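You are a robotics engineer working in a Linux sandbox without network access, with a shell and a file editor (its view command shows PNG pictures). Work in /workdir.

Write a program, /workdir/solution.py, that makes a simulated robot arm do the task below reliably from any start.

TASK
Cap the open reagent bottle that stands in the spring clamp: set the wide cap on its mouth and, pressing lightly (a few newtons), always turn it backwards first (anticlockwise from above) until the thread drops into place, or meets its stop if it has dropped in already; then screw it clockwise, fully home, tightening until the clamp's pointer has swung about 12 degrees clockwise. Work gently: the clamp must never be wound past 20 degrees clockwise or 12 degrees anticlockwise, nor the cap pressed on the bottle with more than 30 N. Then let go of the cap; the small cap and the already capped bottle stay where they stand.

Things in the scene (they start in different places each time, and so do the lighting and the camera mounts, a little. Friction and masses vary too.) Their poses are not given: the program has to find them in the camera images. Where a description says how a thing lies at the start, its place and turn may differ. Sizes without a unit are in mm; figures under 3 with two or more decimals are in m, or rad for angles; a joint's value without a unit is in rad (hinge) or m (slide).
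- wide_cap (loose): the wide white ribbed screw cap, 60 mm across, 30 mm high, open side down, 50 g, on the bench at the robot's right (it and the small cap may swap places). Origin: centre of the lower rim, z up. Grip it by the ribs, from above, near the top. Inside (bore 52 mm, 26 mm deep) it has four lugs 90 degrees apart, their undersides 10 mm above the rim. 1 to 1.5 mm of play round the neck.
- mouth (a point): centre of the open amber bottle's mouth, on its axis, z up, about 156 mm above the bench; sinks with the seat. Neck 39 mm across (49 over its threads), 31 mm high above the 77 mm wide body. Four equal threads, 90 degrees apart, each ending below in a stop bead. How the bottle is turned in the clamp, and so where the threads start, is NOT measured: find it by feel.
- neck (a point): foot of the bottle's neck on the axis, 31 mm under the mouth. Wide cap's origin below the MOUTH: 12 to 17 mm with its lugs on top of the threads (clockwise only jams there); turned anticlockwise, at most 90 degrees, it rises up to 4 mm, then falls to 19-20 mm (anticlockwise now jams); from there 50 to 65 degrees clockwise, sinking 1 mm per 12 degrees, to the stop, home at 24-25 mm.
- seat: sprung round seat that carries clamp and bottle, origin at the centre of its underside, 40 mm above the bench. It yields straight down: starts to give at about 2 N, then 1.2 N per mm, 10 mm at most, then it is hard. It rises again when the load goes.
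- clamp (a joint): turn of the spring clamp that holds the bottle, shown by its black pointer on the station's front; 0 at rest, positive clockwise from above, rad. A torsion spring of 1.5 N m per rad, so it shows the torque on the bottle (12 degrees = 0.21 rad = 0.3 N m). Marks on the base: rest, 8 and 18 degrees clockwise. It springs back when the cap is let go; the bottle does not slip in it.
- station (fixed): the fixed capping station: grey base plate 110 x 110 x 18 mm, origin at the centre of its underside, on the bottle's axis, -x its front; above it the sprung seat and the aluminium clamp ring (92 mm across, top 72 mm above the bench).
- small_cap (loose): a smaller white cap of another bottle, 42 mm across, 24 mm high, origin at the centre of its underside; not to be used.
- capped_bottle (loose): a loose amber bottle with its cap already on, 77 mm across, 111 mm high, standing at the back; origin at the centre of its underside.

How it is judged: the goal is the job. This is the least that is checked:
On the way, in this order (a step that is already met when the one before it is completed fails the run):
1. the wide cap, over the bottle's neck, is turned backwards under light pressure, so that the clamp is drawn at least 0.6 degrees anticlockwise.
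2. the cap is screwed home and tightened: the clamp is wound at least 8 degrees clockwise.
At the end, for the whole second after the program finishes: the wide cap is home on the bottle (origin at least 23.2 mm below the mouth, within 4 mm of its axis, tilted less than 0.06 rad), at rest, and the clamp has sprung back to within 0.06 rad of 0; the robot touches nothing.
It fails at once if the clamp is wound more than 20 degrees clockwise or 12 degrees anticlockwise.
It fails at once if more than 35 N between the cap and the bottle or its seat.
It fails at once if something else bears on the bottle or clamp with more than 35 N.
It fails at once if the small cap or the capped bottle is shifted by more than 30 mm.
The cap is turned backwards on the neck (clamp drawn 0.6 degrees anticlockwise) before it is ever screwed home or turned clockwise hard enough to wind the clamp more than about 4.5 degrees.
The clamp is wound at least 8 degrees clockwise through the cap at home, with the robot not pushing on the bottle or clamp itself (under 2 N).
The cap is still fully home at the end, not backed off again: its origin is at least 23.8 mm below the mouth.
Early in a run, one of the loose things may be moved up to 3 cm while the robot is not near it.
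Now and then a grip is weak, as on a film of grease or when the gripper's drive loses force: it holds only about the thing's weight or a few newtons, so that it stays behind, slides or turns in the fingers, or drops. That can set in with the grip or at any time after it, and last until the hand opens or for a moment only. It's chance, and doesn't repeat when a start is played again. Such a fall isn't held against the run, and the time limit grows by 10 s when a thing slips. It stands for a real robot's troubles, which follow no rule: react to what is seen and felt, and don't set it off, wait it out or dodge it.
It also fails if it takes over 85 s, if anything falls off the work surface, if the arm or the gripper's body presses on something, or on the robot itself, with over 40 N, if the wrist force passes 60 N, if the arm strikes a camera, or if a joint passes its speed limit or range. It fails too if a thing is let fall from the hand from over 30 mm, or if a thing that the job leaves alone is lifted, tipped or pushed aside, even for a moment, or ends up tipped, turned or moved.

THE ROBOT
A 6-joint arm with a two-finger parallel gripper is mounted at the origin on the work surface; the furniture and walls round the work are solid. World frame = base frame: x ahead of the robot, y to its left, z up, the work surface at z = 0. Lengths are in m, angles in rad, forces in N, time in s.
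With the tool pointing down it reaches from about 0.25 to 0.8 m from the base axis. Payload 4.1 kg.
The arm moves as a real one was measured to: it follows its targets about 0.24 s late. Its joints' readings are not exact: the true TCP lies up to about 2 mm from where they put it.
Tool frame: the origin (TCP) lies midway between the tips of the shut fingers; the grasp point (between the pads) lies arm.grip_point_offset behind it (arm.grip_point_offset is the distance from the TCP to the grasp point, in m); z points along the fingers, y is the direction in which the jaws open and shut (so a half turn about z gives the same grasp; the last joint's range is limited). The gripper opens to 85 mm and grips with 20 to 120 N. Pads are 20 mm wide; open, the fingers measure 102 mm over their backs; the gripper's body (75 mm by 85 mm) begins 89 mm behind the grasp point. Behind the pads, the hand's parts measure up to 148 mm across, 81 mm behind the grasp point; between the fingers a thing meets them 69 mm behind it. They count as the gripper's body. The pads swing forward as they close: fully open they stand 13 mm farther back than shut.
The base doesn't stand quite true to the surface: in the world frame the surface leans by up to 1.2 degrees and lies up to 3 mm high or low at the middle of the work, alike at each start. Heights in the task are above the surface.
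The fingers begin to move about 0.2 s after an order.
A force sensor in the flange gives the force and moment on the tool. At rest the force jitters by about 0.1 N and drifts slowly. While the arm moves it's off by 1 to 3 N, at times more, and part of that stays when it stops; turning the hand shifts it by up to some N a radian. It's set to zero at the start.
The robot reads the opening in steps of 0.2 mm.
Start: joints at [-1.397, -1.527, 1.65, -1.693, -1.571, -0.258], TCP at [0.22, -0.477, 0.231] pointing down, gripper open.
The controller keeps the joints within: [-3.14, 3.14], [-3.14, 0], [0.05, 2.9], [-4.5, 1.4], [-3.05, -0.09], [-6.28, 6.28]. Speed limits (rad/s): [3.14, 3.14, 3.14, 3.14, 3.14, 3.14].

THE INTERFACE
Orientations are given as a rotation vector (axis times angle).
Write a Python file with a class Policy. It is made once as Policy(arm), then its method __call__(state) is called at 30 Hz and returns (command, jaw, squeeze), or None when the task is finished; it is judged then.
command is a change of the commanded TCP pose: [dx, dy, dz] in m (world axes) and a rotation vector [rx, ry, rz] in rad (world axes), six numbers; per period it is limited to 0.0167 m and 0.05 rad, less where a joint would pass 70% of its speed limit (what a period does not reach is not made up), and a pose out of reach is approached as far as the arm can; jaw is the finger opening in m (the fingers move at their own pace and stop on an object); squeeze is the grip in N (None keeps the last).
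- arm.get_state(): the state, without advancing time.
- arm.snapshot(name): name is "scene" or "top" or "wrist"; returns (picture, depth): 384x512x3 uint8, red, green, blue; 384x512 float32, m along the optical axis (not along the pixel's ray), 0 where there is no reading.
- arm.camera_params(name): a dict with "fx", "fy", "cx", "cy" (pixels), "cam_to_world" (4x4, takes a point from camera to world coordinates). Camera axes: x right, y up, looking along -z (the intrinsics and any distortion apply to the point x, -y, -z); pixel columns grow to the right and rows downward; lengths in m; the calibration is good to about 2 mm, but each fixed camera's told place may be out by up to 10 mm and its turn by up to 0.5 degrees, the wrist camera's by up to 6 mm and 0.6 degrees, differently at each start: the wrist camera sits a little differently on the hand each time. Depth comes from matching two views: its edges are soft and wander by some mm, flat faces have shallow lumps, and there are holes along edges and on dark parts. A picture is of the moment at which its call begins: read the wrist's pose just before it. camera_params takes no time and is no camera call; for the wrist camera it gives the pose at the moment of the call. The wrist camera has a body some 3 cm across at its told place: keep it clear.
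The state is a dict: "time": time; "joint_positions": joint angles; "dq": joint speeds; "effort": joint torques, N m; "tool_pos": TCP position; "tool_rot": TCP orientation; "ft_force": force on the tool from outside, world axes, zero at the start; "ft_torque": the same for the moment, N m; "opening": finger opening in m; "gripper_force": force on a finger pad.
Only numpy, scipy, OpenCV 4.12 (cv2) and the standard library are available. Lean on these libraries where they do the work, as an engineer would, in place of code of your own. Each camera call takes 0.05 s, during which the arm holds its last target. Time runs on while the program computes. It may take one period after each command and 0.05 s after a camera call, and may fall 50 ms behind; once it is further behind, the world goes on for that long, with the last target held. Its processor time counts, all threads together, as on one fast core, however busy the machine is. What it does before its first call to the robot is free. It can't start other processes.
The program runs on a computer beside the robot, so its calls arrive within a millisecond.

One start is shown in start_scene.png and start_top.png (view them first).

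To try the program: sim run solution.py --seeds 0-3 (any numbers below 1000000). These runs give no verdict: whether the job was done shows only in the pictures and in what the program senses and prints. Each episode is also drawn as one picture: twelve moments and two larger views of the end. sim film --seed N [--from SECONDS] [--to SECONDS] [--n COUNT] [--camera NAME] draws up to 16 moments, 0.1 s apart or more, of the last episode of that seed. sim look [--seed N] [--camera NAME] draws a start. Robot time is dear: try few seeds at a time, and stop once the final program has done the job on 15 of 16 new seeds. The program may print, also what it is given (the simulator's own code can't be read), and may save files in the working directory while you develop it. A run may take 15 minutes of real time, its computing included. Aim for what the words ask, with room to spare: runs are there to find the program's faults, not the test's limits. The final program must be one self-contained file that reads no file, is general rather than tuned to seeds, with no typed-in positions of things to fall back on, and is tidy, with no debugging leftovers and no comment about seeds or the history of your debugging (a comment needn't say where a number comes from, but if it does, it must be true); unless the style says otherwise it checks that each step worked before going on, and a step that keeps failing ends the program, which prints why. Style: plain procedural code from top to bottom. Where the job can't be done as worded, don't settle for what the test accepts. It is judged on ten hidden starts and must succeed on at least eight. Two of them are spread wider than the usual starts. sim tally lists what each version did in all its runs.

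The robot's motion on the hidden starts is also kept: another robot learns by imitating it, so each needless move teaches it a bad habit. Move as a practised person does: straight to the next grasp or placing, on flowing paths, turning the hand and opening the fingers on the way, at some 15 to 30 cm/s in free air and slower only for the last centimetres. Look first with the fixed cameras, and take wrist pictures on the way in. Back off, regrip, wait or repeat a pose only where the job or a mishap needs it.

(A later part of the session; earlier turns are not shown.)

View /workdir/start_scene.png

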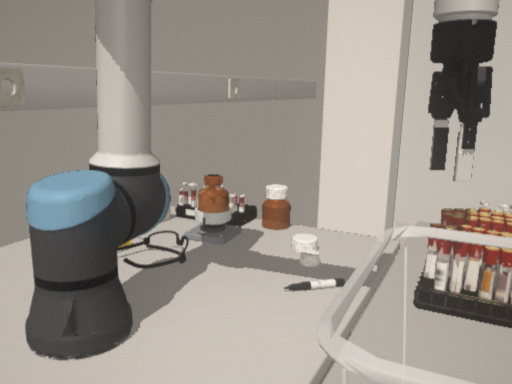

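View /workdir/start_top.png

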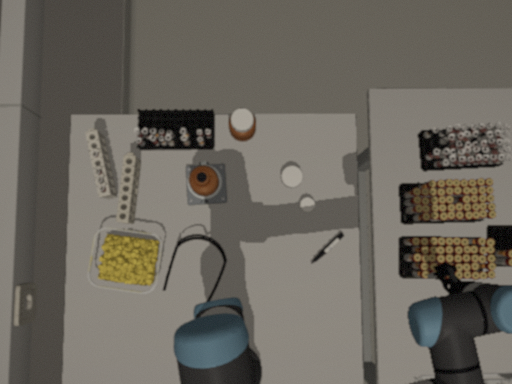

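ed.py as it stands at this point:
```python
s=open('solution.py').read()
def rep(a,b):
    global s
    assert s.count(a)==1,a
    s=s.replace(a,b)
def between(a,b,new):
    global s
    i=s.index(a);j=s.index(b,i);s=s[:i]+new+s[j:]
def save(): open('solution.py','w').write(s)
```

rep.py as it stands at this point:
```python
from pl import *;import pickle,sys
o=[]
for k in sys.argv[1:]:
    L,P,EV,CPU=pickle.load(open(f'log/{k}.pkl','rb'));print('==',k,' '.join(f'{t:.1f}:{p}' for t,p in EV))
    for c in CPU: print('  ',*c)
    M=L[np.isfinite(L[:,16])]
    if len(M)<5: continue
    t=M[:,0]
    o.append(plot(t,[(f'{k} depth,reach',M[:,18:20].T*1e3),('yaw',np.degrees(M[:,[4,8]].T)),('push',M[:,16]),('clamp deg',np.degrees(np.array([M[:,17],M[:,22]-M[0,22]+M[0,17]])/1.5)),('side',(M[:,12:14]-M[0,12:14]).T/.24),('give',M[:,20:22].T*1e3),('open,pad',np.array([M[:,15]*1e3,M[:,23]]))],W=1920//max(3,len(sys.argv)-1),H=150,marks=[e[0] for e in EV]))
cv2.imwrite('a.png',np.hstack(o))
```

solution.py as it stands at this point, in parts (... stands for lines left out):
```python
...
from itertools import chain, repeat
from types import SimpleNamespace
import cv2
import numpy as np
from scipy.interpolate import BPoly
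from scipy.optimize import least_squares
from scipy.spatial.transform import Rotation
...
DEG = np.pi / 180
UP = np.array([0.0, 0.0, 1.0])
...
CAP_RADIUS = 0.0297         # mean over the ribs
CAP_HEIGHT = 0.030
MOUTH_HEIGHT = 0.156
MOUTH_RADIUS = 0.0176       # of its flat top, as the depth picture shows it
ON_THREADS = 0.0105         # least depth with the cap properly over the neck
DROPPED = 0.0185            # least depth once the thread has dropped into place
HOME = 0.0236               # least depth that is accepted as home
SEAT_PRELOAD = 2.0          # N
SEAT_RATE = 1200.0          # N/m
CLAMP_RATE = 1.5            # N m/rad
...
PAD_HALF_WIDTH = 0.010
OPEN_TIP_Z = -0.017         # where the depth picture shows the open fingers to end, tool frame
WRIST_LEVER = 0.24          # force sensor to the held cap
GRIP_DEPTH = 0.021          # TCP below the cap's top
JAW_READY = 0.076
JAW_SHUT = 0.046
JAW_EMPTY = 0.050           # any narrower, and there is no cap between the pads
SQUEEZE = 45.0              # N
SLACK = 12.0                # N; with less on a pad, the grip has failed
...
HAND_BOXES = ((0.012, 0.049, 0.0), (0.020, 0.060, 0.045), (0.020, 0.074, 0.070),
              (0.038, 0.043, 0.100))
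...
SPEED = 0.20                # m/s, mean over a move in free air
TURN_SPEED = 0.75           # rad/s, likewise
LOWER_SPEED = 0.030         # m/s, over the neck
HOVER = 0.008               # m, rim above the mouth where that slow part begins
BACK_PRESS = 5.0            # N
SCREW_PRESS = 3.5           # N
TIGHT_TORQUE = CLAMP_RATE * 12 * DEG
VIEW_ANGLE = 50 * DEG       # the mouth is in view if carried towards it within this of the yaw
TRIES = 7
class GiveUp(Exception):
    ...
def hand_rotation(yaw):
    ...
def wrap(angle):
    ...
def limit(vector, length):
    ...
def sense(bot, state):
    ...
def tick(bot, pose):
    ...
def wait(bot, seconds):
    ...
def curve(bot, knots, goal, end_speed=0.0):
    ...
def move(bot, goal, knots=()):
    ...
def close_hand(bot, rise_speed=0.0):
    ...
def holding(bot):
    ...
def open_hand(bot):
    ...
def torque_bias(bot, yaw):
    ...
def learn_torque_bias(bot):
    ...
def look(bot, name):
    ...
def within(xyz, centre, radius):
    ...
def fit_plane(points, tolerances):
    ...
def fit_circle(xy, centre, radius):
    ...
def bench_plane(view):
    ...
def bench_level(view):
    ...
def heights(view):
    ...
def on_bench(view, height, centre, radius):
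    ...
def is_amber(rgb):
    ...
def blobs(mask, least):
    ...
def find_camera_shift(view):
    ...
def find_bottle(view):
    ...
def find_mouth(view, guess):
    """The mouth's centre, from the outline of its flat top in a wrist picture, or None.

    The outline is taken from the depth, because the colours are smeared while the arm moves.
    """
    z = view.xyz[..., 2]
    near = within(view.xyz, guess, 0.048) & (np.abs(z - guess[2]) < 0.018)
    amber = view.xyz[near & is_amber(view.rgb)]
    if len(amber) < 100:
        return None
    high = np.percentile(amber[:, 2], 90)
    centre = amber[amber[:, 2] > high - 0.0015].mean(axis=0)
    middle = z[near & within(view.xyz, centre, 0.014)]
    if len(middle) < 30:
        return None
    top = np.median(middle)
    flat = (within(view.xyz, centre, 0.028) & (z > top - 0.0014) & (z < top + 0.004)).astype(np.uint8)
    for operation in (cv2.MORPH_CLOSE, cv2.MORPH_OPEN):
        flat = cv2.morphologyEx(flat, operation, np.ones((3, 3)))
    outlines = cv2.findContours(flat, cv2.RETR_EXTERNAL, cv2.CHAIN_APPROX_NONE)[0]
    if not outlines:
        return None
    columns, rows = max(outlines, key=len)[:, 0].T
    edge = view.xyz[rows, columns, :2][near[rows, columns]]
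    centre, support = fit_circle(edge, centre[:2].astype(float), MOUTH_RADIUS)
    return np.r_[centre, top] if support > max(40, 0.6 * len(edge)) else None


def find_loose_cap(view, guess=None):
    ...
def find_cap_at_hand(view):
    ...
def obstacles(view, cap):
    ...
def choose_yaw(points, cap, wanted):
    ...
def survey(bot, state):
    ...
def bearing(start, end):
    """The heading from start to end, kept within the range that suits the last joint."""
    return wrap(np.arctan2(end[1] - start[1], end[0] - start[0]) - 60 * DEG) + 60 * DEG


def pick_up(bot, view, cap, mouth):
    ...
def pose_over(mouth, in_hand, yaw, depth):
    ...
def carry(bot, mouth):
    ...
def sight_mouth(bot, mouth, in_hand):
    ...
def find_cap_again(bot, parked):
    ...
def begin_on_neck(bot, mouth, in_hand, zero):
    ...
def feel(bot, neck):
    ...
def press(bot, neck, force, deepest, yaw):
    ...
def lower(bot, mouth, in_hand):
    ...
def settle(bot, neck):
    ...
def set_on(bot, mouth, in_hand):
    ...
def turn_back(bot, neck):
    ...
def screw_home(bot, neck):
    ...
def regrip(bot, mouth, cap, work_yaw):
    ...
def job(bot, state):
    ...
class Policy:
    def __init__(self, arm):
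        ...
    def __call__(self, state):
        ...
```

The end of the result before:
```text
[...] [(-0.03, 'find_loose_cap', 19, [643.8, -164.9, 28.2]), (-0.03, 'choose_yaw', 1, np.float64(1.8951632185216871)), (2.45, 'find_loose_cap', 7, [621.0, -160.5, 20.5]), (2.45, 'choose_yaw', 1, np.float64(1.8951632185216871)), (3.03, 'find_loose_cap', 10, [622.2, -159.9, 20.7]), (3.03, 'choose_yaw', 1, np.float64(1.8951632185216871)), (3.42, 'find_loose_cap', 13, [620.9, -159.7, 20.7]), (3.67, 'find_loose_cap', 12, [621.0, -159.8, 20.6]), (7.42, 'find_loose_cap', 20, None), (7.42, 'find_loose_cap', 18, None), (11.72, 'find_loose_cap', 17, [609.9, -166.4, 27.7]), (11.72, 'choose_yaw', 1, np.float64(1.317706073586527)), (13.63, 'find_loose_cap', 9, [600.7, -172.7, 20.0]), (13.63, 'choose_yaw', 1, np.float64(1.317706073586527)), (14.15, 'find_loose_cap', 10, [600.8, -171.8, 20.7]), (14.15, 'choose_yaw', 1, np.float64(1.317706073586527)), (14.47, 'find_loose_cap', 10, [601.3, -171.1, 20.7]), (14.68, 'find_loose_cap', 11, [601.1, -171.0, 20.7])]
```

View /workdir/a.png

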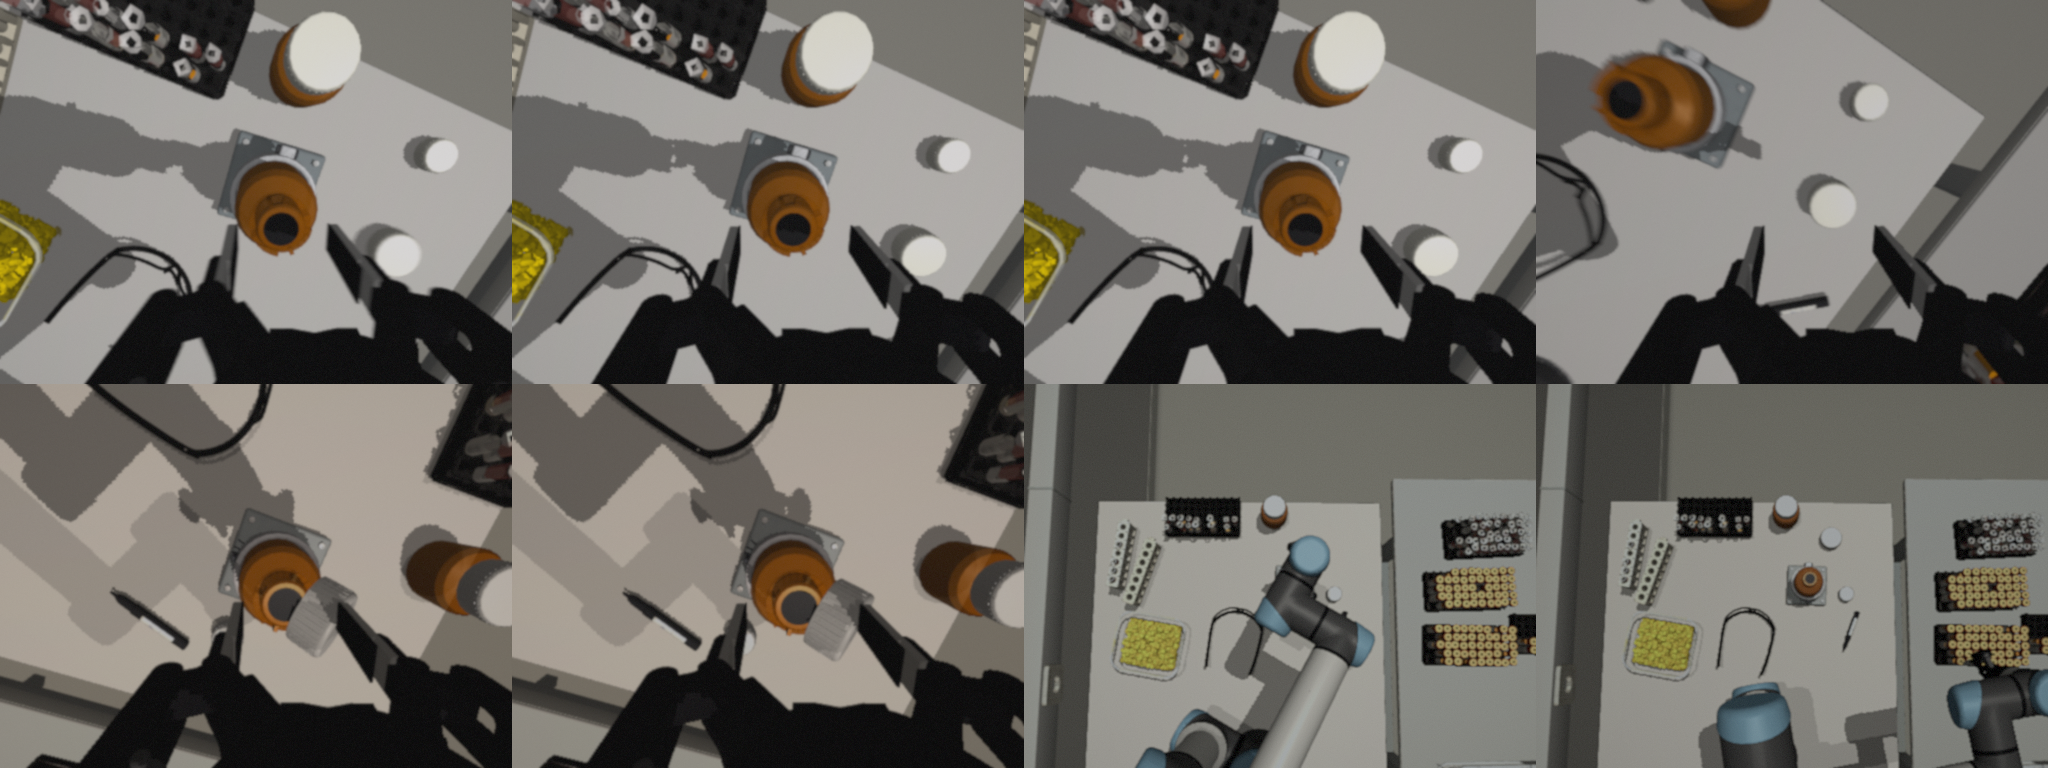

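```bash
cd /workdir; python3 - <<'E'
from ed import *
rep("- 60 * DEG) + 60 * DEG","- 30 * DEG) + 30 * DEG")
rep("""    centre, support = fit_circle(edge, centre[:2].astype(float), MOUTH_RADIUS)
    return np.r_[centre, top] if support > max(40, 0.6 * len(edge)) else None""","""    if len(edge) < 60:
        return None
    centre, support = fit_circle(edge, centre[:2].astype(float), MOUTH_RADIUS)
    return np.r_[centre, top] if support > 0.6 * len(edge) else None""")
save()
E
mk(){ (cat solution.py devtail.py; echo "MODE='$2';PH='$3';DELAY=$4;FAKE=$5;LOOSE=$6;TF=$8"; cat inj.py) > dev_$1.py; sim run dev_$1.py --seeds $7-$7 | grep -v "drawn\|printed\|1 run"; }
mk d weak screw 1.85 1 .006 32 0;  python3 rep.py 35 | head -1; cat solution.py; awk 'length>100' solution.py
```

View /workdir/a.png

```text
seed 32: ran (17.45 s)
  peaks (forces smoothed over 0.04 s; joint_speed as a share of its limit): {'wrist_N': 15.13, 'joint_speed': 0.24}
    inject 11.7 0.056993999999999996
    screwing the cap home did not work: taking the cap afresh
    done: the cap is 25.0 mm down and was tightened to 12.1 degrees
    log 35
== 35 0.0:pick_up 2.8:pick_up/close_hand 3.3:carry 5.1:set_on/lower 5.9:set_on/settle 6.6:turn_back 9.8:screw_home 12.7:open_hand 12.9:regrip/move 13.1:regrip/wait 13.3:regrip/close_hand 13.9:regrip/settle 14.2:screw_home 15.0:open_hand 15.5:move
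"""Cap the reagent bottle that stands in the spring clamp.

The job is one procedure, job(), written as a generator: every tick() hands one command to the
arm. All positions are in the bench frame (the world frame, turned so that z is square to the
bench). A pose is [x, y, z, yaw]: the hand points down and yaw is the heading of its x axis, the
side on which the wrist camera sits. "Depth" is how far the cap's rim is below the bottle's mouth.
"""
from itertools import chain, repeat
from types import SimpleNamespace

import cv2
import numpy as np
from scipy.interpolate import BPoly
from scipy.optimize import least_squares
from scipy.spatial.transform import Rotation

cv2.setNumThreads(1)

DEG = np.pi / 180
UP = np.array([0.0, 0.0, 1.0])

# The things
CAP_RADIUS = 0.0297         # mean over the ribs
CAP_HEIGHT = 0.030
MOUTH_HEIGHT = 0.156
MOUTH_RADIUS = 0.0176       # of its flat top, as the depth picture shows it
ON_THREADS = 0.0105         # least depth with the cap properly over the neck
DROPPED = 0.0185            # least depth once the thread has dropped into place
HOME = 0.0236               # least depth that is accepted as home
SEAT_PRELOAD = 2.0          # N
SEAT_RATE = 1200.0          # N/m
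CLAMP_RATE = 1.5            # N m/rad

# The hand
PAD_HALF_WIDTH = 0.010
OPEN_TIP_Z = -0.017         # where the depth picture shows the open fingers to end, tool frame
WRIST_LEVER = 0.24          # force sensor to the held cap
GRIP_DEPTH = 0.021          # TCP below the cap's top
JAW_READY = 0.076
JAW_SHUT = 0.046
JAW_EMPTY = 0.050           # any narrower, and there is no cap between the pads
SQUEEZE = 45.0              # N
SLACK = 12.0                # N; with less on a pad, the grip has failed
# Half sizes in x and y, and the underside's height above the TCP: fingers, links, knuckles, body.
HAND_BOXES = ((0.012, 0.049, 0.0), (0.020, 0.060, 0.045), (0.020, 0.074, 0.070),
              (0.038, 0.043, 0.100))

# The work
SPEED = 0.20                # m/s, mean over a move in free air
TURN_SPEED = 0.75           # rad/s, likewise
LOWER_SPEED = 0.030         # m/s, over the neck
HOVER = 0.008               # m, rim above the mouth where that slow part begins
BACK_PRESS = 5.0            # N
SCREW_PRESS = 3.5           # N
TIGHT_TORQUE = CLAMP_RATE * 12 * DEG
VIEW_ANGLE = 50 * DEG       # the mouth is in view if carried towards it within this of the yaw
TRIES = 7


class GiveUp(Exception):
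    """A step keeps failing."""


# ---------------------------------------------------------------- the arm

def hand_rotation(yaw):
    return Rotation.from_euler("xz", [np.pi, yaw])


def wrap(angle):
    return (angle + np.pi) % (2 * np.pi) - np.pi


def limit(vector, length):
    return vector * min(1.0, length / (np.linalg.norm(vector) + 1e-12))


def sense(bot, state):
    """Take in a state: the hand's pose and the load on it, in the bench frame."""
    bot.dt = min(state["time"] - bot.time, 0.1)
    bot.time = state["time"]
    bot.axes = bot.bench.T @ Rotation.from_rotvec(state["tool_rot"]).as_matrix()
    yaw = np.arctan2(bot.axes[1, 0], bot.axes[0, 0])
    bot.pose = np.r_[state["tool_pos"] @ bot.bench, bot.pose[3] + wrap(yaw - bot.pose[3])]
    load = np.r_[state["ft_force"] @ bot.bench, state["ft_torque"] @ bot.bench]
    bot.load = bot.load + 0.6 * (load - bot.load)
    bot.opening, bot.pad_force = state["opening"], state["gripper_force"]


def tick(bot, pose):
    """Command the hand towards a pose for one period."""
    step = limit(pose[:3] - bot.target[:3], 0.016)
    turn = limit((hand_rotation(pose[3]) * bot.target_rotation.inv()).as_rotvec(), 0.048)
    bot.target = np.r_[bot.target[:3] + step, pose[3]]
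    bot.target_rotation = Rotation.from_rotvec(turn) * bot.target_rotation
    sense(bot, (yield np.r_[bot.bench @ step, bot.bench @ turn], bot.jaw, SQUEEZE))


def wait(bot, seconds):
    end = bot.time + seconds
    while bot.time < end:
        yield from tick(bot, bot.target)


def curve(bot, knots, goal, end_speed=0.0):
    """Poses, one per period, along a Bezier curve from the present target to the goal.

    The goal may be changed in place on the way: the curve is then eased over to it.
    """
    start, planned = bot.target.copy(), goal.copy()
    points = BPoly(np.array([start[:3], *knots, goal[:3]])[:, None], [0, 1])(np.linspace(0, 1, 200))
    arc = np.r_[0, np.cumsum(np.linalg.norm(np.diff(points, axis=0), axis=1))] + 1e-9
    duration = max(arc[-1] / SPEED, abs(goal[3] - start[3]) / TURN_SPEED, 2.4 * np.sqrt(arc[-1]))
    shift, phase = np.zeros(4), 0.0
    while phase < 1 or np.abs(goal - planned - shift).max() > 3e-4:
        phase = min(phase + bot.dt / duration, 1.0)
        along = phase ** 2 * ((3 - 2 * phase) * arc[-1] - (1 - phase) * end_speed * duration)
        turned = min(phase / 0.85, 1.0)
        yaw = start[3] + (planned[3] - start[3]) * turned ** 2 * (3 - 2 * turned)
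        rest = 0.3 * (goal - planned - shift)
        shift += np.r_[limit(rest[:3], 0.004), np.clip(rest[3], -0.03, 0.03)]
        yield np.r_[[np.interp(along, arc, axis) for axis in points.T], yaw] + shift


def move(bot, goal, knots=()):
    for pose in curve(bot, knots, goal):
        yield from tick(bot, pose)


def close_hand(bot, rise_speed=0.0):
    """Shut the fingers smoothly; True if they hold the cap.

    The pads swing forward as they bite: rising meanwhile keeps them from pressing on the bench.
    """
    while bot.jaw > 0.063:
        bot.jaw -= 0.12 * bot.dt
        yield from tick(bot, bot.target)
    end = bot.time + 0.4
    while bot.time < end:
        bot.jaw = bot.jaw - 0.05 * bot.dt if bot.jaw > 0.055 else JAW_SHUT
        yield from tick(bot, bot.target + [0, 0, rise_speed * bot.dt, 0])
    return holding(bot)


def holding(bot):
    return bot.opening > JAW_EMPTY and bot.pad_force > SLACK


def open_hand(bot):
    """Ease the grip off, so that a wound clamp slips back instead of snapping, and open."""
    bot.jaw = bot.opening if holding(bot) else JAW_READY
    while bot.jaw < JAW_READY:
        bot.jaw = min(bot.jaw + (0.02 if bot.jaw < 0.062 else 0.15) * bot.dt, JAW_READY)
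        yield from tick(bot, bot.target)
    end = bot.time + 0.6
    while bot.opening < 0.064 and bot.time < end:
        yield from tick(bot, bot.target)


def torque_bias(bot, yaw):
    """The sensor's false torque about z, which follows the sine and cosine of the yaw."""
    return bot.bias @ [np.cos(yaw), np.sin(yaw)]


def learn_torque_bias(bot):
    """Fit that bias to what was read while the hand turned in free air."""
    yaw, torque = np.array(bot.free_torques).T
    terms = np.c_[np.cos(yaw), np.sin(yaw)]
    terms -= terms.mean(axis=0)
    bot.bias = np.linalg.solve(terms.T @ terms + 0.02 * np.eye(2), terms.T @ torque)


# ---------------------------------------------------------------- seeing

def look(bot, name):
    """A picture with a bench-frame point for each pixel (NaN where there is no depth)."""
    state, lens = bot.arm.get_state(), bot.arm.camera_params(name)
    rgb, depth = bot.arm.snapshot(name)
    axes = bot.bench.T @ Rotation.from_rotvec(state["tool_rot"]).as_matrix()
    camera = bot.bench.T @ np.asarray(lens["cam_to_world"])[:3]
    if name == "wrist":
        camera[:, 3] += axes @ bot.camera_shift
    right = (np.arange(depth.shape[1], dtype=np.float32) - lens["cx"]) / lens["fx"]
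    up = (lens["cy"] - np.arange(depth.shape[0], dtype=np.float32)[:, None]) / lens["fy"]
    depth = np.where(depth > 0, depth, np.nan)
    xyz = cv2.transform(np.dstack([right * depth, up * depth, -depth]).astype(np.float32), camera)
    return SimpleNamespace(rgb=rgb, xyz=xyz, axes=axes, tcp=state["tool_pos"] @ bot.bench)


def within(xyz, centre, radius):
    """Which points lie within a radius of the upright axis through centre."""
    return (xyz[..., 0] - centre[0]) ** 2 + (xyz[..., 1] - centre[1]) ** 2 < radius ** 2


def fit_plane(points, tolerances):
    """z = a x + b y + c, leaving out the points beyond each tolerance in turn."""
    terms = np.c_[points[:, :2], np.ones(len(points))]
    plane = np.array([0.0, 0.0, np.median(points[:, 2])])
    for tolerance in tolerances:
        keep = np.abs(terms @ plane - points[:, 2]) < tolerance
        plane = np.linalg.lstsq(terms[keep], points[keep, 2], rcond=None)[0]
    return plane


def fit_circle(xy, centre, radius):
    """Centre of the circle of known radius through the points, and how many lie on it."""
    fit = least_squares(lambda c: np.linalg.norm(xy - c, axis=1) - radius, centre,
                        loss="cauchy", f_scale=5e-4, x_scale=1e-3, max_nfev=15)
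    return fit.x, np.sum(np.abs(fit.fun) < 1e-3)


def bench_plane(view):
    points = view.xyz[::3, ::3].reshape(-1, 3)
    ahead = (points[:, 0] > np.abs(points[:, 1])) & within(points, (0, 0), 0.8)
    return fit_plane(points[ahead & (np.abs(points[:, 2]) < 0.03)], (0.015, 0.008, 0.004, 0.003))


def bench_level(view):
    """The bench's z as this picture shows it."""
    z = view.xyz[::4, ::4, 2]
    low = z[np.abs(z) < 0.025]
    return np.median(low) if low.size else 0.0


def heights(view):
    return view.xyz[..., 2] - bench_level(view)


def on_bench(view, height, centre, radius):
    """Whether bare bench shows round the thing of that radius that stands at centre."""
    beside = height[within(view.xyz, centre, 1.8 * radius) & ~within(view.xyz, centre, 1.2 * radius)]
    return np.sum(np.abs(beside) < 0.008) > 0.2 * beside.size


def is_amber(rgb):
    return rgb[..., 0] > 1.4 * rgb[..., 2] + 5


def blobs(mask, least):
    """The masks of the connected patches of at least so many pixels."""
    count, labels, stats, _ = cv2.connectedComponentsWithStats(mask.astype(np.uint8))
    return [labels == i for i in range(1, count) if stats[i, cv2.CC_STAT_AREA] >= least]


def find_camera_shift(view):
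    """How far the wrist camera sits from its told place, judged by the open pads it sees."""
    local = (view.xyz - view.tcp) @ view.axes
    pads = (np.abs(local[..., 0]) < 0.03) & (np.abs(local[..., 2] + 0.0275) < 0.0325)
    points = local[cv2.erode(pads.astype(np.uint8), np.ones((3, 3))) > 0]
    if len(points) < 200:
        raise GiveUp("the wrist camera does not show the fingers")
    tip = np.percentile(points[:, 2], 99)
    points = points[np.abs(points[:, 2] - tip + 0.0175) < 0.0125]
    side = np.percentile(points[:, 0], 85)
    inner = points[points[:, 0] < side - 0.006, 1]
    middle = (np.median(inner[inner > 0]) + np.median(inner[inner < 0])) / 2
    return np.array([PAD_HALF_WIDTH - side, -middle, OPEN_TIP_Z - tip])


def find_bottle(view):
    """The open bottle's mouth, roughly: the top of the tall amber thing standing on the bench."""
    height = heights(view)
    tall = np.abs(height - MOUTH_HEIGHT) < 0.02
    found = []
    for blob in blobs(tall & within(view.xyz, (0, 0), 0.85), 60):
        points = view.xyz[blob]
        centre = np.median(points, axis=0)
        if within(points, centre, 0.04).mean() > 0.9 and on_bench(view, height, centre, 0.06):
            found.append((is_amber(view.rgb[blob]).sum(), centre[0], centre[1]))
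    if not found or max(found)[0] < 30:
        raise GiveUp("the open bottle is not in sight")
    return np.r_[max(found)[1:], MOUTH_HEIGHT + bench_level(view)]


def find_mouth(view, guess):
    """The mouth's centre, from the outline of its flat top in a wrist picture, or None.

    The outline is taken from the depth, because the colours are smeared while the arm moves.
    """
    z = view.xyz[..., 2]
    near = within(view.xyz, guess, 0.048) & (np.abs(z - guess[2]) < 0.018)
    amber = view.xyz[near & is_amber(view.rgb)]
    if len(amber) < 100:
        return None
    high = np.percentile(amber[:, 2], 90)
    centre = amber[amber[:, 2] > high - 0.0015].mean(axis=0)
    middle = z[near & within(view.xyz, centre, 0.014)]
    if len(middle) < 30:
        return None
    top = np.median(middle)
    flat = (within(view.xyz, centre, 0.028) & (z > top - 0.0014) & (z < top + 0.004)).astype(np.uint8)
    for operation in (cv2.MORPH_CLOSE, cv2.MORPH_OPEN):
        flat = cv2.morphologyEx(flat, operation, np.ones((3, 3)))
    outlines = cv2.findContours(flat, cv2.RETR_EXTERNAL, cv2.CHAIN_APPROX_NONE)[0]
    if not outlines:
        return None
    columns, rows = max(outlines, key=len)[:, 0].T
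    edge = view.xyz[rows, columns, :2][near[rows, columns]]
    if len(edge) < 60:
        return None
    centre, support = fit_circle(edge, centre[:2].astype(float), MOUTH_RADIUS)
    return np.r_[centre, top] if support > 0.6 * len(edge) else None


def find_loose_cap(view, guess=None):
    """The centre of the wide cap's top where it stands on the bench, or None."""
    height = heights(view)
    region = within(view.xyz, (0, 0), 0.85) if guess is None else within(view.xyz, guess, 0.10)
    for lowest in (0.021, 0.027):       # the second cut parts it from a small cap close beside it
        band = region & (height > lowest) & (height < CAP_HEIGHT + 0.009)
        solid = cv2.morphologyEx(band.astype(np.uint8), cv2.MORPH_CLOSE, np.ones((3, 3)))
        found = []
        for blob in blobs(cv2.morphologyEx(solid, cv2.MORPH_OPEN, np.ones((5, 5))), 150):
            blob &= band
            points, colour = view.xyz[blob], np.median(view.rgb[blob], axis=0)
            outline = cv2.convexHull(points[:, :2] * 1000)
            centre, radius = cv2.minEnclosingCircle(outline)
            centre, area_radius = np.array(centre) / 1000, np.sqrt(cv2.contourArea(outline) / np.pi)
            middle = within(points, centre, 0.018)
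            disc = area_radius > 24 and radius < min(37, 1.25 * area_radius) and middle.mean() > 0.2
            if disc and colour.min() > 0.7 * colour.max() and on_bench(view, height, centre, 0.033):
                misfit = abs(np.median(height[blob][middle]) - CAP_HEIGHT)
                found.append((misfit, *centre, np.median(points[middle, 2])))
        if found:
            return np.array(min(found)[1:])
    return None


def find_cap_at_hand(view):
    """The centre of the cap's top, in the tool frame, if it is between or just under the pads."""
    near = within(view.xyz, view.tcp, 0.05)
    points = (view.xyz[near][~is_amber(view.rgb[near])] - view.tcp) @ view.axes
    points = points[np.abs(points[:, 2]) < 0.065]
    face = points[within(points, (0, 0), 0.018)]
    if len(face) < 400:
        return None
    plane = fit_plane(face, (0.006, 0.002))
    below = points[:, 2] - points[:, :2] @ plane[:2] - plane[2]
< truncated lines 346-378 >
... state):
    """Find the bench's lean and the wrist camera's place; return a view from above."""
    top = look(bot, "top")
    slope = (bench_plane(top) + bench_plane(look(bot, "scene")))[:2] / 2
    bot.bench = Rotation.align_vectors([np.r_[-slope, 1]], [UP])[0].as_matrix()
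    top.xyz, top.tcp = cv2.transform(top.xyz, bot.bench.T), top.tcp @ bot.bench
    bot.camera_shift = find_camera_shift(look(bot, "wrist"))
    sense(bot, state)
    bot.target, bot.target_rotation = bot.pose.copy(), Rotation.from_matrix(bot.axes)
    return top


def bearing(start, end):
    """The heading from start to end, kept within the range that suits the last joint."""
    return wrap(np.arctan2(end[1] - start[1], end[0] - start[0]) - 30 * DEG) + 30 * DEG


def pick_up(bot, view, cap, mouth):
    """Swing down on the cap, correcting by wrist pictures on the way; True if it is gripped."""
    across = np.linalg.norm(cap[:2] - bot.target[:2])
    goal = np.r_[cap - GRIP_DEPTH * UP, bot.target[3]]
    around, knots, looks = obstacles(view, cap), [], []
    if across > 0.025:
        goal[3] = choose_yaw(around, cap, bearing(cap, mouth) - VIEW_ANGLE)
        height = max(bot.target[2], min(cap[2] + 2 * across, mouth[2] + 0.05))
        knots = [np.r_[cap[:2], goal[2] + share * (height - goal[2])] for share in (1, 1, 0.4)]
        if height > bot.target[2] + 0.01:
            knots = [np.r_[bot.target[:2], height]] * 2 + knots
        looks = [0.27, 0.17, 0.10, 0.06]
    bot.jaw, seen = JAW_READY, not looks
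    for pose in chain(curve(bot, knots, goal), repeat(goal, 45)):
        # The fingertips stay above the cap for as long as they are not in line with it.
        out_of_line = np.linalg.norm((bot.pose - goal) * [1, 1, 0, 0.02])
        lowest = goal[2] + np.clip(6 * (out_of_line - 0.005), 0, GRIP_DEPTH + 0.015)
        yield from tick(bot, np.r_[pose[:2], max(pose[2], lowest), pose[3]])
        bot.free_torques.append((bot.pose[3], bot.load[5]))
        distance = np.linalg.norm(bot.pose[:3] - goal[:3])
        if distance < 0.006 and np.linalg.norm(bot.target - goal) < 0.001:
            return (yield from close_hand(bot, rise_speed=0.010))
        if looks and distance < looks[0]:
            looks = [mark for mark in looks if mark < distance]
            view = look(bot, "wrist")
            found = find_loose_cap(view, cap)
            if found is not None:
                cap, goal[:3], seen = found, found - GRIP_DEPTH * UP, True
                if distance > 0.12:
                    goal[3] = choose_yaw(np.r_[around, obstacles(view, cap)], cap, goal[3])
            elif not seen and distance < 0.12:
                break
    return False


def pose_over(mouth, in_hand, yaw, depth):
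    """The pose that puts the held cap on the bottle's axis at a depth."""
    top = mouth + (CAP_HEIGHT - depth) * UP
    return np.r_[top - hand_rotation(yaw).apply(in_hand), yaw]


def carry(bot, mouth):
    """Carry the cap in one arc to just over the mouth, which is measured (in place) on the way.

    Returns where the cap's top is in the hand, or None if the grip has failed.
    """
    start, heading = bot.target.copy(), bearing(bot.target, mouth)
    yaw = start[3]
    if not within(start, mouth, 0.04):
        yaw += np.clip(wrap(yaw - heading), -VIEW_ANGLE, VIEW_ANGLE) - wrap(yaw - heading)
    in_hand = np.array([0.0, 0.0, -GRIP_DEPTH])
    goal = pose_over(mouth, in_hand, yaw, -HOVER)
    knots = [np.r_[start[:2], mouth[2] + 0.05], goal[:3] + 0.06 * UP]
    looks, seen = [0.15, 0.095, 0.066], False
    for pose in curve(bot, knots, goal, LOWER_SPEED):
        yield from tick(bot, pose)
        # A slack grip is given up only while the cap has barely left the bench.
        if bot.opening < JAW_EMPTY or (not holding(bot) and pose[2] - start[2] < 0.012):
            return None
        across = np.linalg.norm(bot.pose[:2] - mouth[:2])
        if looks and across < looks[0] and bot.pose[2] > 0.09:
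            looks = [mark for mark in looks if mark < across]
            view = look(bot, "wrist")
            found, held = find_mouth(view, mouth), find_cap_at_hand(view)
            if found is not None:
                mouth[:], seen = found, True
            if held is not None:
                in_hand = held
            elif not holding(bot):
                return None
            goal[:] = pose_over(mouth, in_hand, yaw, -HOVER)
    if not seen:
        yield from sight_mouth(bot, mouth, in_hand)
    return in_hand


def sight_mouth(bot, mouth, in_hand):
    """Draw the held cap back until the mouth shows, measure it, and come over it again."""
    over = pose_over(mouth, in_hand, bot.target[3], -0.030)
    back = over - 0.06 * np.array([np.cos(over[3]), np.sin(over[3]), 0, 0])
    yield from move(bot, back, [np.r_[bot.target[:2], over[2]]] * 2)
    yield from wait(bot, 0.25)
    found = find_mouth(look(bot, "wrist"), mouth)
    if found is None:
        raise GiveUp("the wrist camera cannot find the bottle's mouth")
    mouth[:] = found
    goal = pose_over(mouth, in_hand, over[3], -HOVER)
    yield from move(bot, goal, [goal[:3] + 0.025 * UP])


def find_cap_again(bot, parked):
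    """Find the cap after letting go or losing it: at the hand, on the bench round it, from above,
    and last with the arm out of the way. Returns the view and the centre of the cap's top."""
    view = look(bot, "wrist")
    cap = find_cap_at_hand(view)
    if cap is not None:
        return view, view.tcp + view.axes @ cap
    yield from move(bot, np.r_[bot.target[:2], max(bot.target[2], 0.07), bot.target[3]])
    yield from wait(bot, 0.3)
    for camera, draw_back in (("wrist", False), ("top", False), ("top", True)):
        if draw_back:
            yield from move(bot, parked, [np.r_[bot.target[:2], parked[2] + 0.05]] * 2)
            yield from wait(bot, 0.2)
        view = look(bot, camera)
        cap = find_loose_cap(view)
        if cap is not None:
            return view, cap
    raise GiveUp("the wide cap is nowhere to be seen standing on its rim")


# ---------------------------------------------------------------- working on the neck

def begin_on_neck(bot, mouth, in_hand, zero):
    """The record of a spell of work on the neck; zero is the sensor's reading with no load."""
    zero = zero - np.r_[np.zeros(5), torque_bias(bot, bot.pose[3])]
    neck = SimpleNamespace(mouth=mouth, in_hand=in_hand, zero=zero, give=np.zeros(3))
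    feel(bot, neck)
    neck.slid = max(0.025, neck.depth + 0.005)      # a reach that only a sliding cap allows
    return neck


def feel(bot, neck):
    """Update the push, the clockwise torque on the bottle, and the cap's depth: its reach below
    where the mouth stands unloaded, less the sinking of the seat."""
    neck.push = bot.load[2] - neck.zero[2]
    neck.torque = bot.load[5] - neck.zero[5] - torque_bias(bot, bot.pose[3])
    neck.reach = neck.mouth[2] + CAP_HEIGHT - (bot.pose[2] - neck.in_hand[2])
    neck.depth = neck.reach - max(neck.push - SEAT_PRELOAD, 0) / SEAT_RATE


def press(bot, neck, force, deepest, yaw):
    """One period of turning about the bottle's axis with a set push, yielding to side loads."""
    feel(bot, neck)
    moment = bot.load[3:5] - neck.zero[3:5]
    side = np.array([-moment[1], moment[0], 0]) / WRIST_LEVER
    neck.give = limit(neck.give + 4e-4 * bot.dt * (side - limit(side, 1.2)), 0.003)
    free = np.clip(1.5 - neck.push / 1.3, 0, 1)
    ahead = (force - max(neck.push, SEAT_PRELOAD)) / SEAT_RATE + 0.002 * free
    pose = pose_over(neck.mouth + neck.give, neck.in_hand, yaw, min(neck.reach + ahead, deepest))
    pose[2] = bot.target[2] + np.clip(0.5 * (pose[2] - bot.target[2]), -0.0015, 0.0015)
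    yield from tick(bot, pose)
    feel(bot, neck)


def lower(bot, mouth, in_hand):
    """Lower the cap over the neck, zeroing the sensor just before it can touch."""
    depth, loads = -HOVER, []
    while depth < ON_THREADS + 0.004:
        depth += LOWER_SPEED * bot.dt
        yield from tick(bot, pose_over(mouth, in_hand, bot.target[3], depth))
        if depth < 0.005:
            loads = loads[-5:] + [bot.load]
        if bot.load[2] - np.mean(loads, axis=0)[2] > BACK_PRESS or bot.opening < JAW_EMPTY:
            break
    return begin_on_neck(bot, mouth, in_hand, np.mean(loads, axis=0))


def settle(bot, neck):
    """Press until the cap bears on the bottle; False if it slides in the fingers instead."""
    end, borne_for = bot.time + 2.5, 0
    while bot.time < end and neck.reach < neck.slid and holding(bot):
        yield from press(bot, neck, BACK_PRESS, neck.slid + 0.001, bot.target[3])
        borne_for = borne_for + 1 if neck.push > 3.0 else 0
        if borne_for >= 4:
            return True
    return False


def set_on(bot, mouth, in_hand):
    """Set the cap over the neck, sighting afresh if it catches. None if the grip has failed."""
    for miss in ([0, 0, 0], [0, 0, 0], [1, 0, 0], [-0.5, 0.9, 0], [-0.5, -0.9, 0]):
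        neck = yield from lower(bot, mouth + 0.0015 * np.array(miss), in_hand)
        if not (yield from settle(bot, neck)):
            return None
        if neck.depth < ON_THREADS:
            held = find_cap_at_hand(look(bot, "wrist"))
            in_hand = neck.in_hand = in_hand if held is None else held
            feel(bot, neck)
        if neck.depth >= ON_THREADS:
            return neck
        print("the cap has caught on the neck: sighting the mouth again")
        yield from sight_mouth(bot, mouth, in_hand)
    raise GiveUp("the cap will not go over the neck")


def turn_back(bot, neck):
    """Turn anticlockwise, pressing lightly, until the thread has dropped in and meets its stop.

    The turn pauses while the hand follows a drop, and its target is never further ahead than
    the clamp may be wound. False if the cap slides or turns in the fingers.
    """
    start, end = bot.pose[3], bot.time + 9
    while (bot.time < end and bot.pose[3] - start < 115 * DEG and neck.reach < neck.slid
           and holding(bot)):
        if neck.depth > DROPPED:
            stop_torque, speed = 0.11, 25 * DEG
        else:
            stop_torque, speed = 0.17, 30 * DEG * np.clip(neck.push - SEAT_PRELOAD, 0, 1)
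        if -neck.torque > stop_torque:
            return True
        ahead = (stop_torque + 0.06 + neck.torque) / CLAMP_RATE
        yaw = min(bot.target[3] + speed * bot.dt, bot.pose[3] + ahead)
        yield from press(bot, neck, BACK_PRESS, neck.slid + 0.001, yaw)
    return False


def screw_home(bot, neck):
    """Turn clockwise until the clamp is wound 12 degrees; False if the cap turns in the fingers.

    The target is never further ahead of the hand than the turn that would bring the torque to
    the wanted one, so the arm's lag cannot overwind the clamp.
    """
    start, end, peak, loaded_at, tight_for = bot.pose[3], bot.time + 8, 0.0, None, 0
    while bot.time < end and start - bot.pose[3] < 100 * DEG and holding(bot):
        ahead = (TIGHT_TORQUE + 0.01 - neck.torque) / CLAMP_RATE
        yaw = max(bot.target[3] - 40 * DEG * bot.dt, bot.pose[3] - ahead)
        yield from press(bot, neck, SCREW_PRESS, 0.028, yaw)
        tight_for = tight_for + 1 if neck.torque > TIGHT_TORQUE - 0.02 else 0
        if tight_for >= 4:
            return True
        peak = max(peak, neck.torque)
        if loaded_at is None and neck.torque > 0.15:
            loaded_at = bot.pose[3]
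        if peak > 0.15 and (loaded_at - bot.pose[3] > 18 * DEG or neck.torque < peak - 0.1):
            break
    return False


def regrip(bot, mouth, cap, work_yaw):
    """Take the cap afresh where it sits on the neck. None if the grip fails."""
    yaw = np.clip(bot.target[3], work_yaw - 60 * DEG, work_yaw + 60 * DEG)
    yield from move(bot, np.r_[cap - GRIP_DEPTH * UP, yaw])
    yield from wait(bot, 0.25)
    zero = bot.load
    if not (yield from close_hand(bot)):
        return None
    held = find_cap_at_hand(look(bot, "wrist"))
    neck = begin_on_neck(bot, mouth, -GRIP_DEPTH * UP if held is None else held, zero)
    return neck if (yield from settle(bot, neck)) else None


# ---------------------------------------------------------------- the job

def job(bot, state):
    view = survey(bot, state)
    parked = bot.target.copy()
    mouth = find_bottle(view)
    cap = find_loose_cap(view)
    if cap is None:
        cap = find_loose_cap(look(bot, "top"))
    if cap is None:
        raise GiveUp("the wide cap is not in sight")

    # One pass does the job; after a slip the next pass takes up from wherever the cap then is.
    on_neck = threaded = False
    work_yaw = None
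    for _ in range(TRIES):
        neck = None
        if on_neck:
            step = "gripping the cap on the neck"
            neck = yield from regrip(bot, mouth, cap, work_yaw)
        else:
            step = "picking up the cap"
            if (yield from pick_up(bot, view, cap, mouth)):
                step = "bringing the cap to the bottle"
                learn_torque_bias(bot)
                in_hand = yield from carry(bot, mouth)
                if in_hand is not None:
                    neck = yield from set_on(bot, mouth, in_hand)
            work_yaw = bot.target[3]

        if neck is not None and not threaded:
            step = "turning the cap back"
            threaded = yield from turn_back(bot, neck)
        tight = False
        if neck is not None and threaded:
            step = "screwing the cap home"
            tight = yield from screw_home(bot, neck)

        yield from open_hand(bot)
        view, cap = yield from find_cap_again(bot, parked)
        depth = mouth[2] + CAP_HEIGHT - cap[2]
        on_neck = within(cap, mouth, 0.005) and ON_THREADS < depth < CAP_HEIGHT
        threaded = threaded and on_neck and depth > DROPPED
        if tight and threaded and depth > HOME:
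            yield from move(bot, bot.target + [0, 0, 0.06, 0])
            print(f"done: the cap is {depth * 1000:.1f} mm down and was tightened to "
                  f"{neck.torque / CLAMP_RATE / DEG:.1f} degrees")
            return
        print(f"{step} did not work: taking the cap afresh")
    raise GiveUp(f"{step} keeps failing")


class Policy:
    def __init__(self, arm):
        self.bot = SimpleNamespace(
            arm=arm, bench=np.eye(3), camera_shift=np.zeros(3), time=-1 / 30, pose=np.zeros(4),
            load=np.zeros(6), jaw=0.085, free_torques=[], bias=np.zeros(2))
        self.steps = None

    def __call__(self, state):
        try:
            if self.steps is None:
                self.steps = job(self.bot, state)
                return next(self.steps)
            return self.steps.send(state)
        except GiveUp as reason:
            print(f"giving up: {reason}")
        except StopIteration:
            pass
        return None
    beside = height[within(view.xyz, centre, 1.8 * radius) & ~within(view.xyz, centre, 1.2 * radius)]
    flat = (within(view.xyz, centre, 0.028) & (z > top - 0.0014) & (z < top + 0.004)).astype(np.uint8)
```

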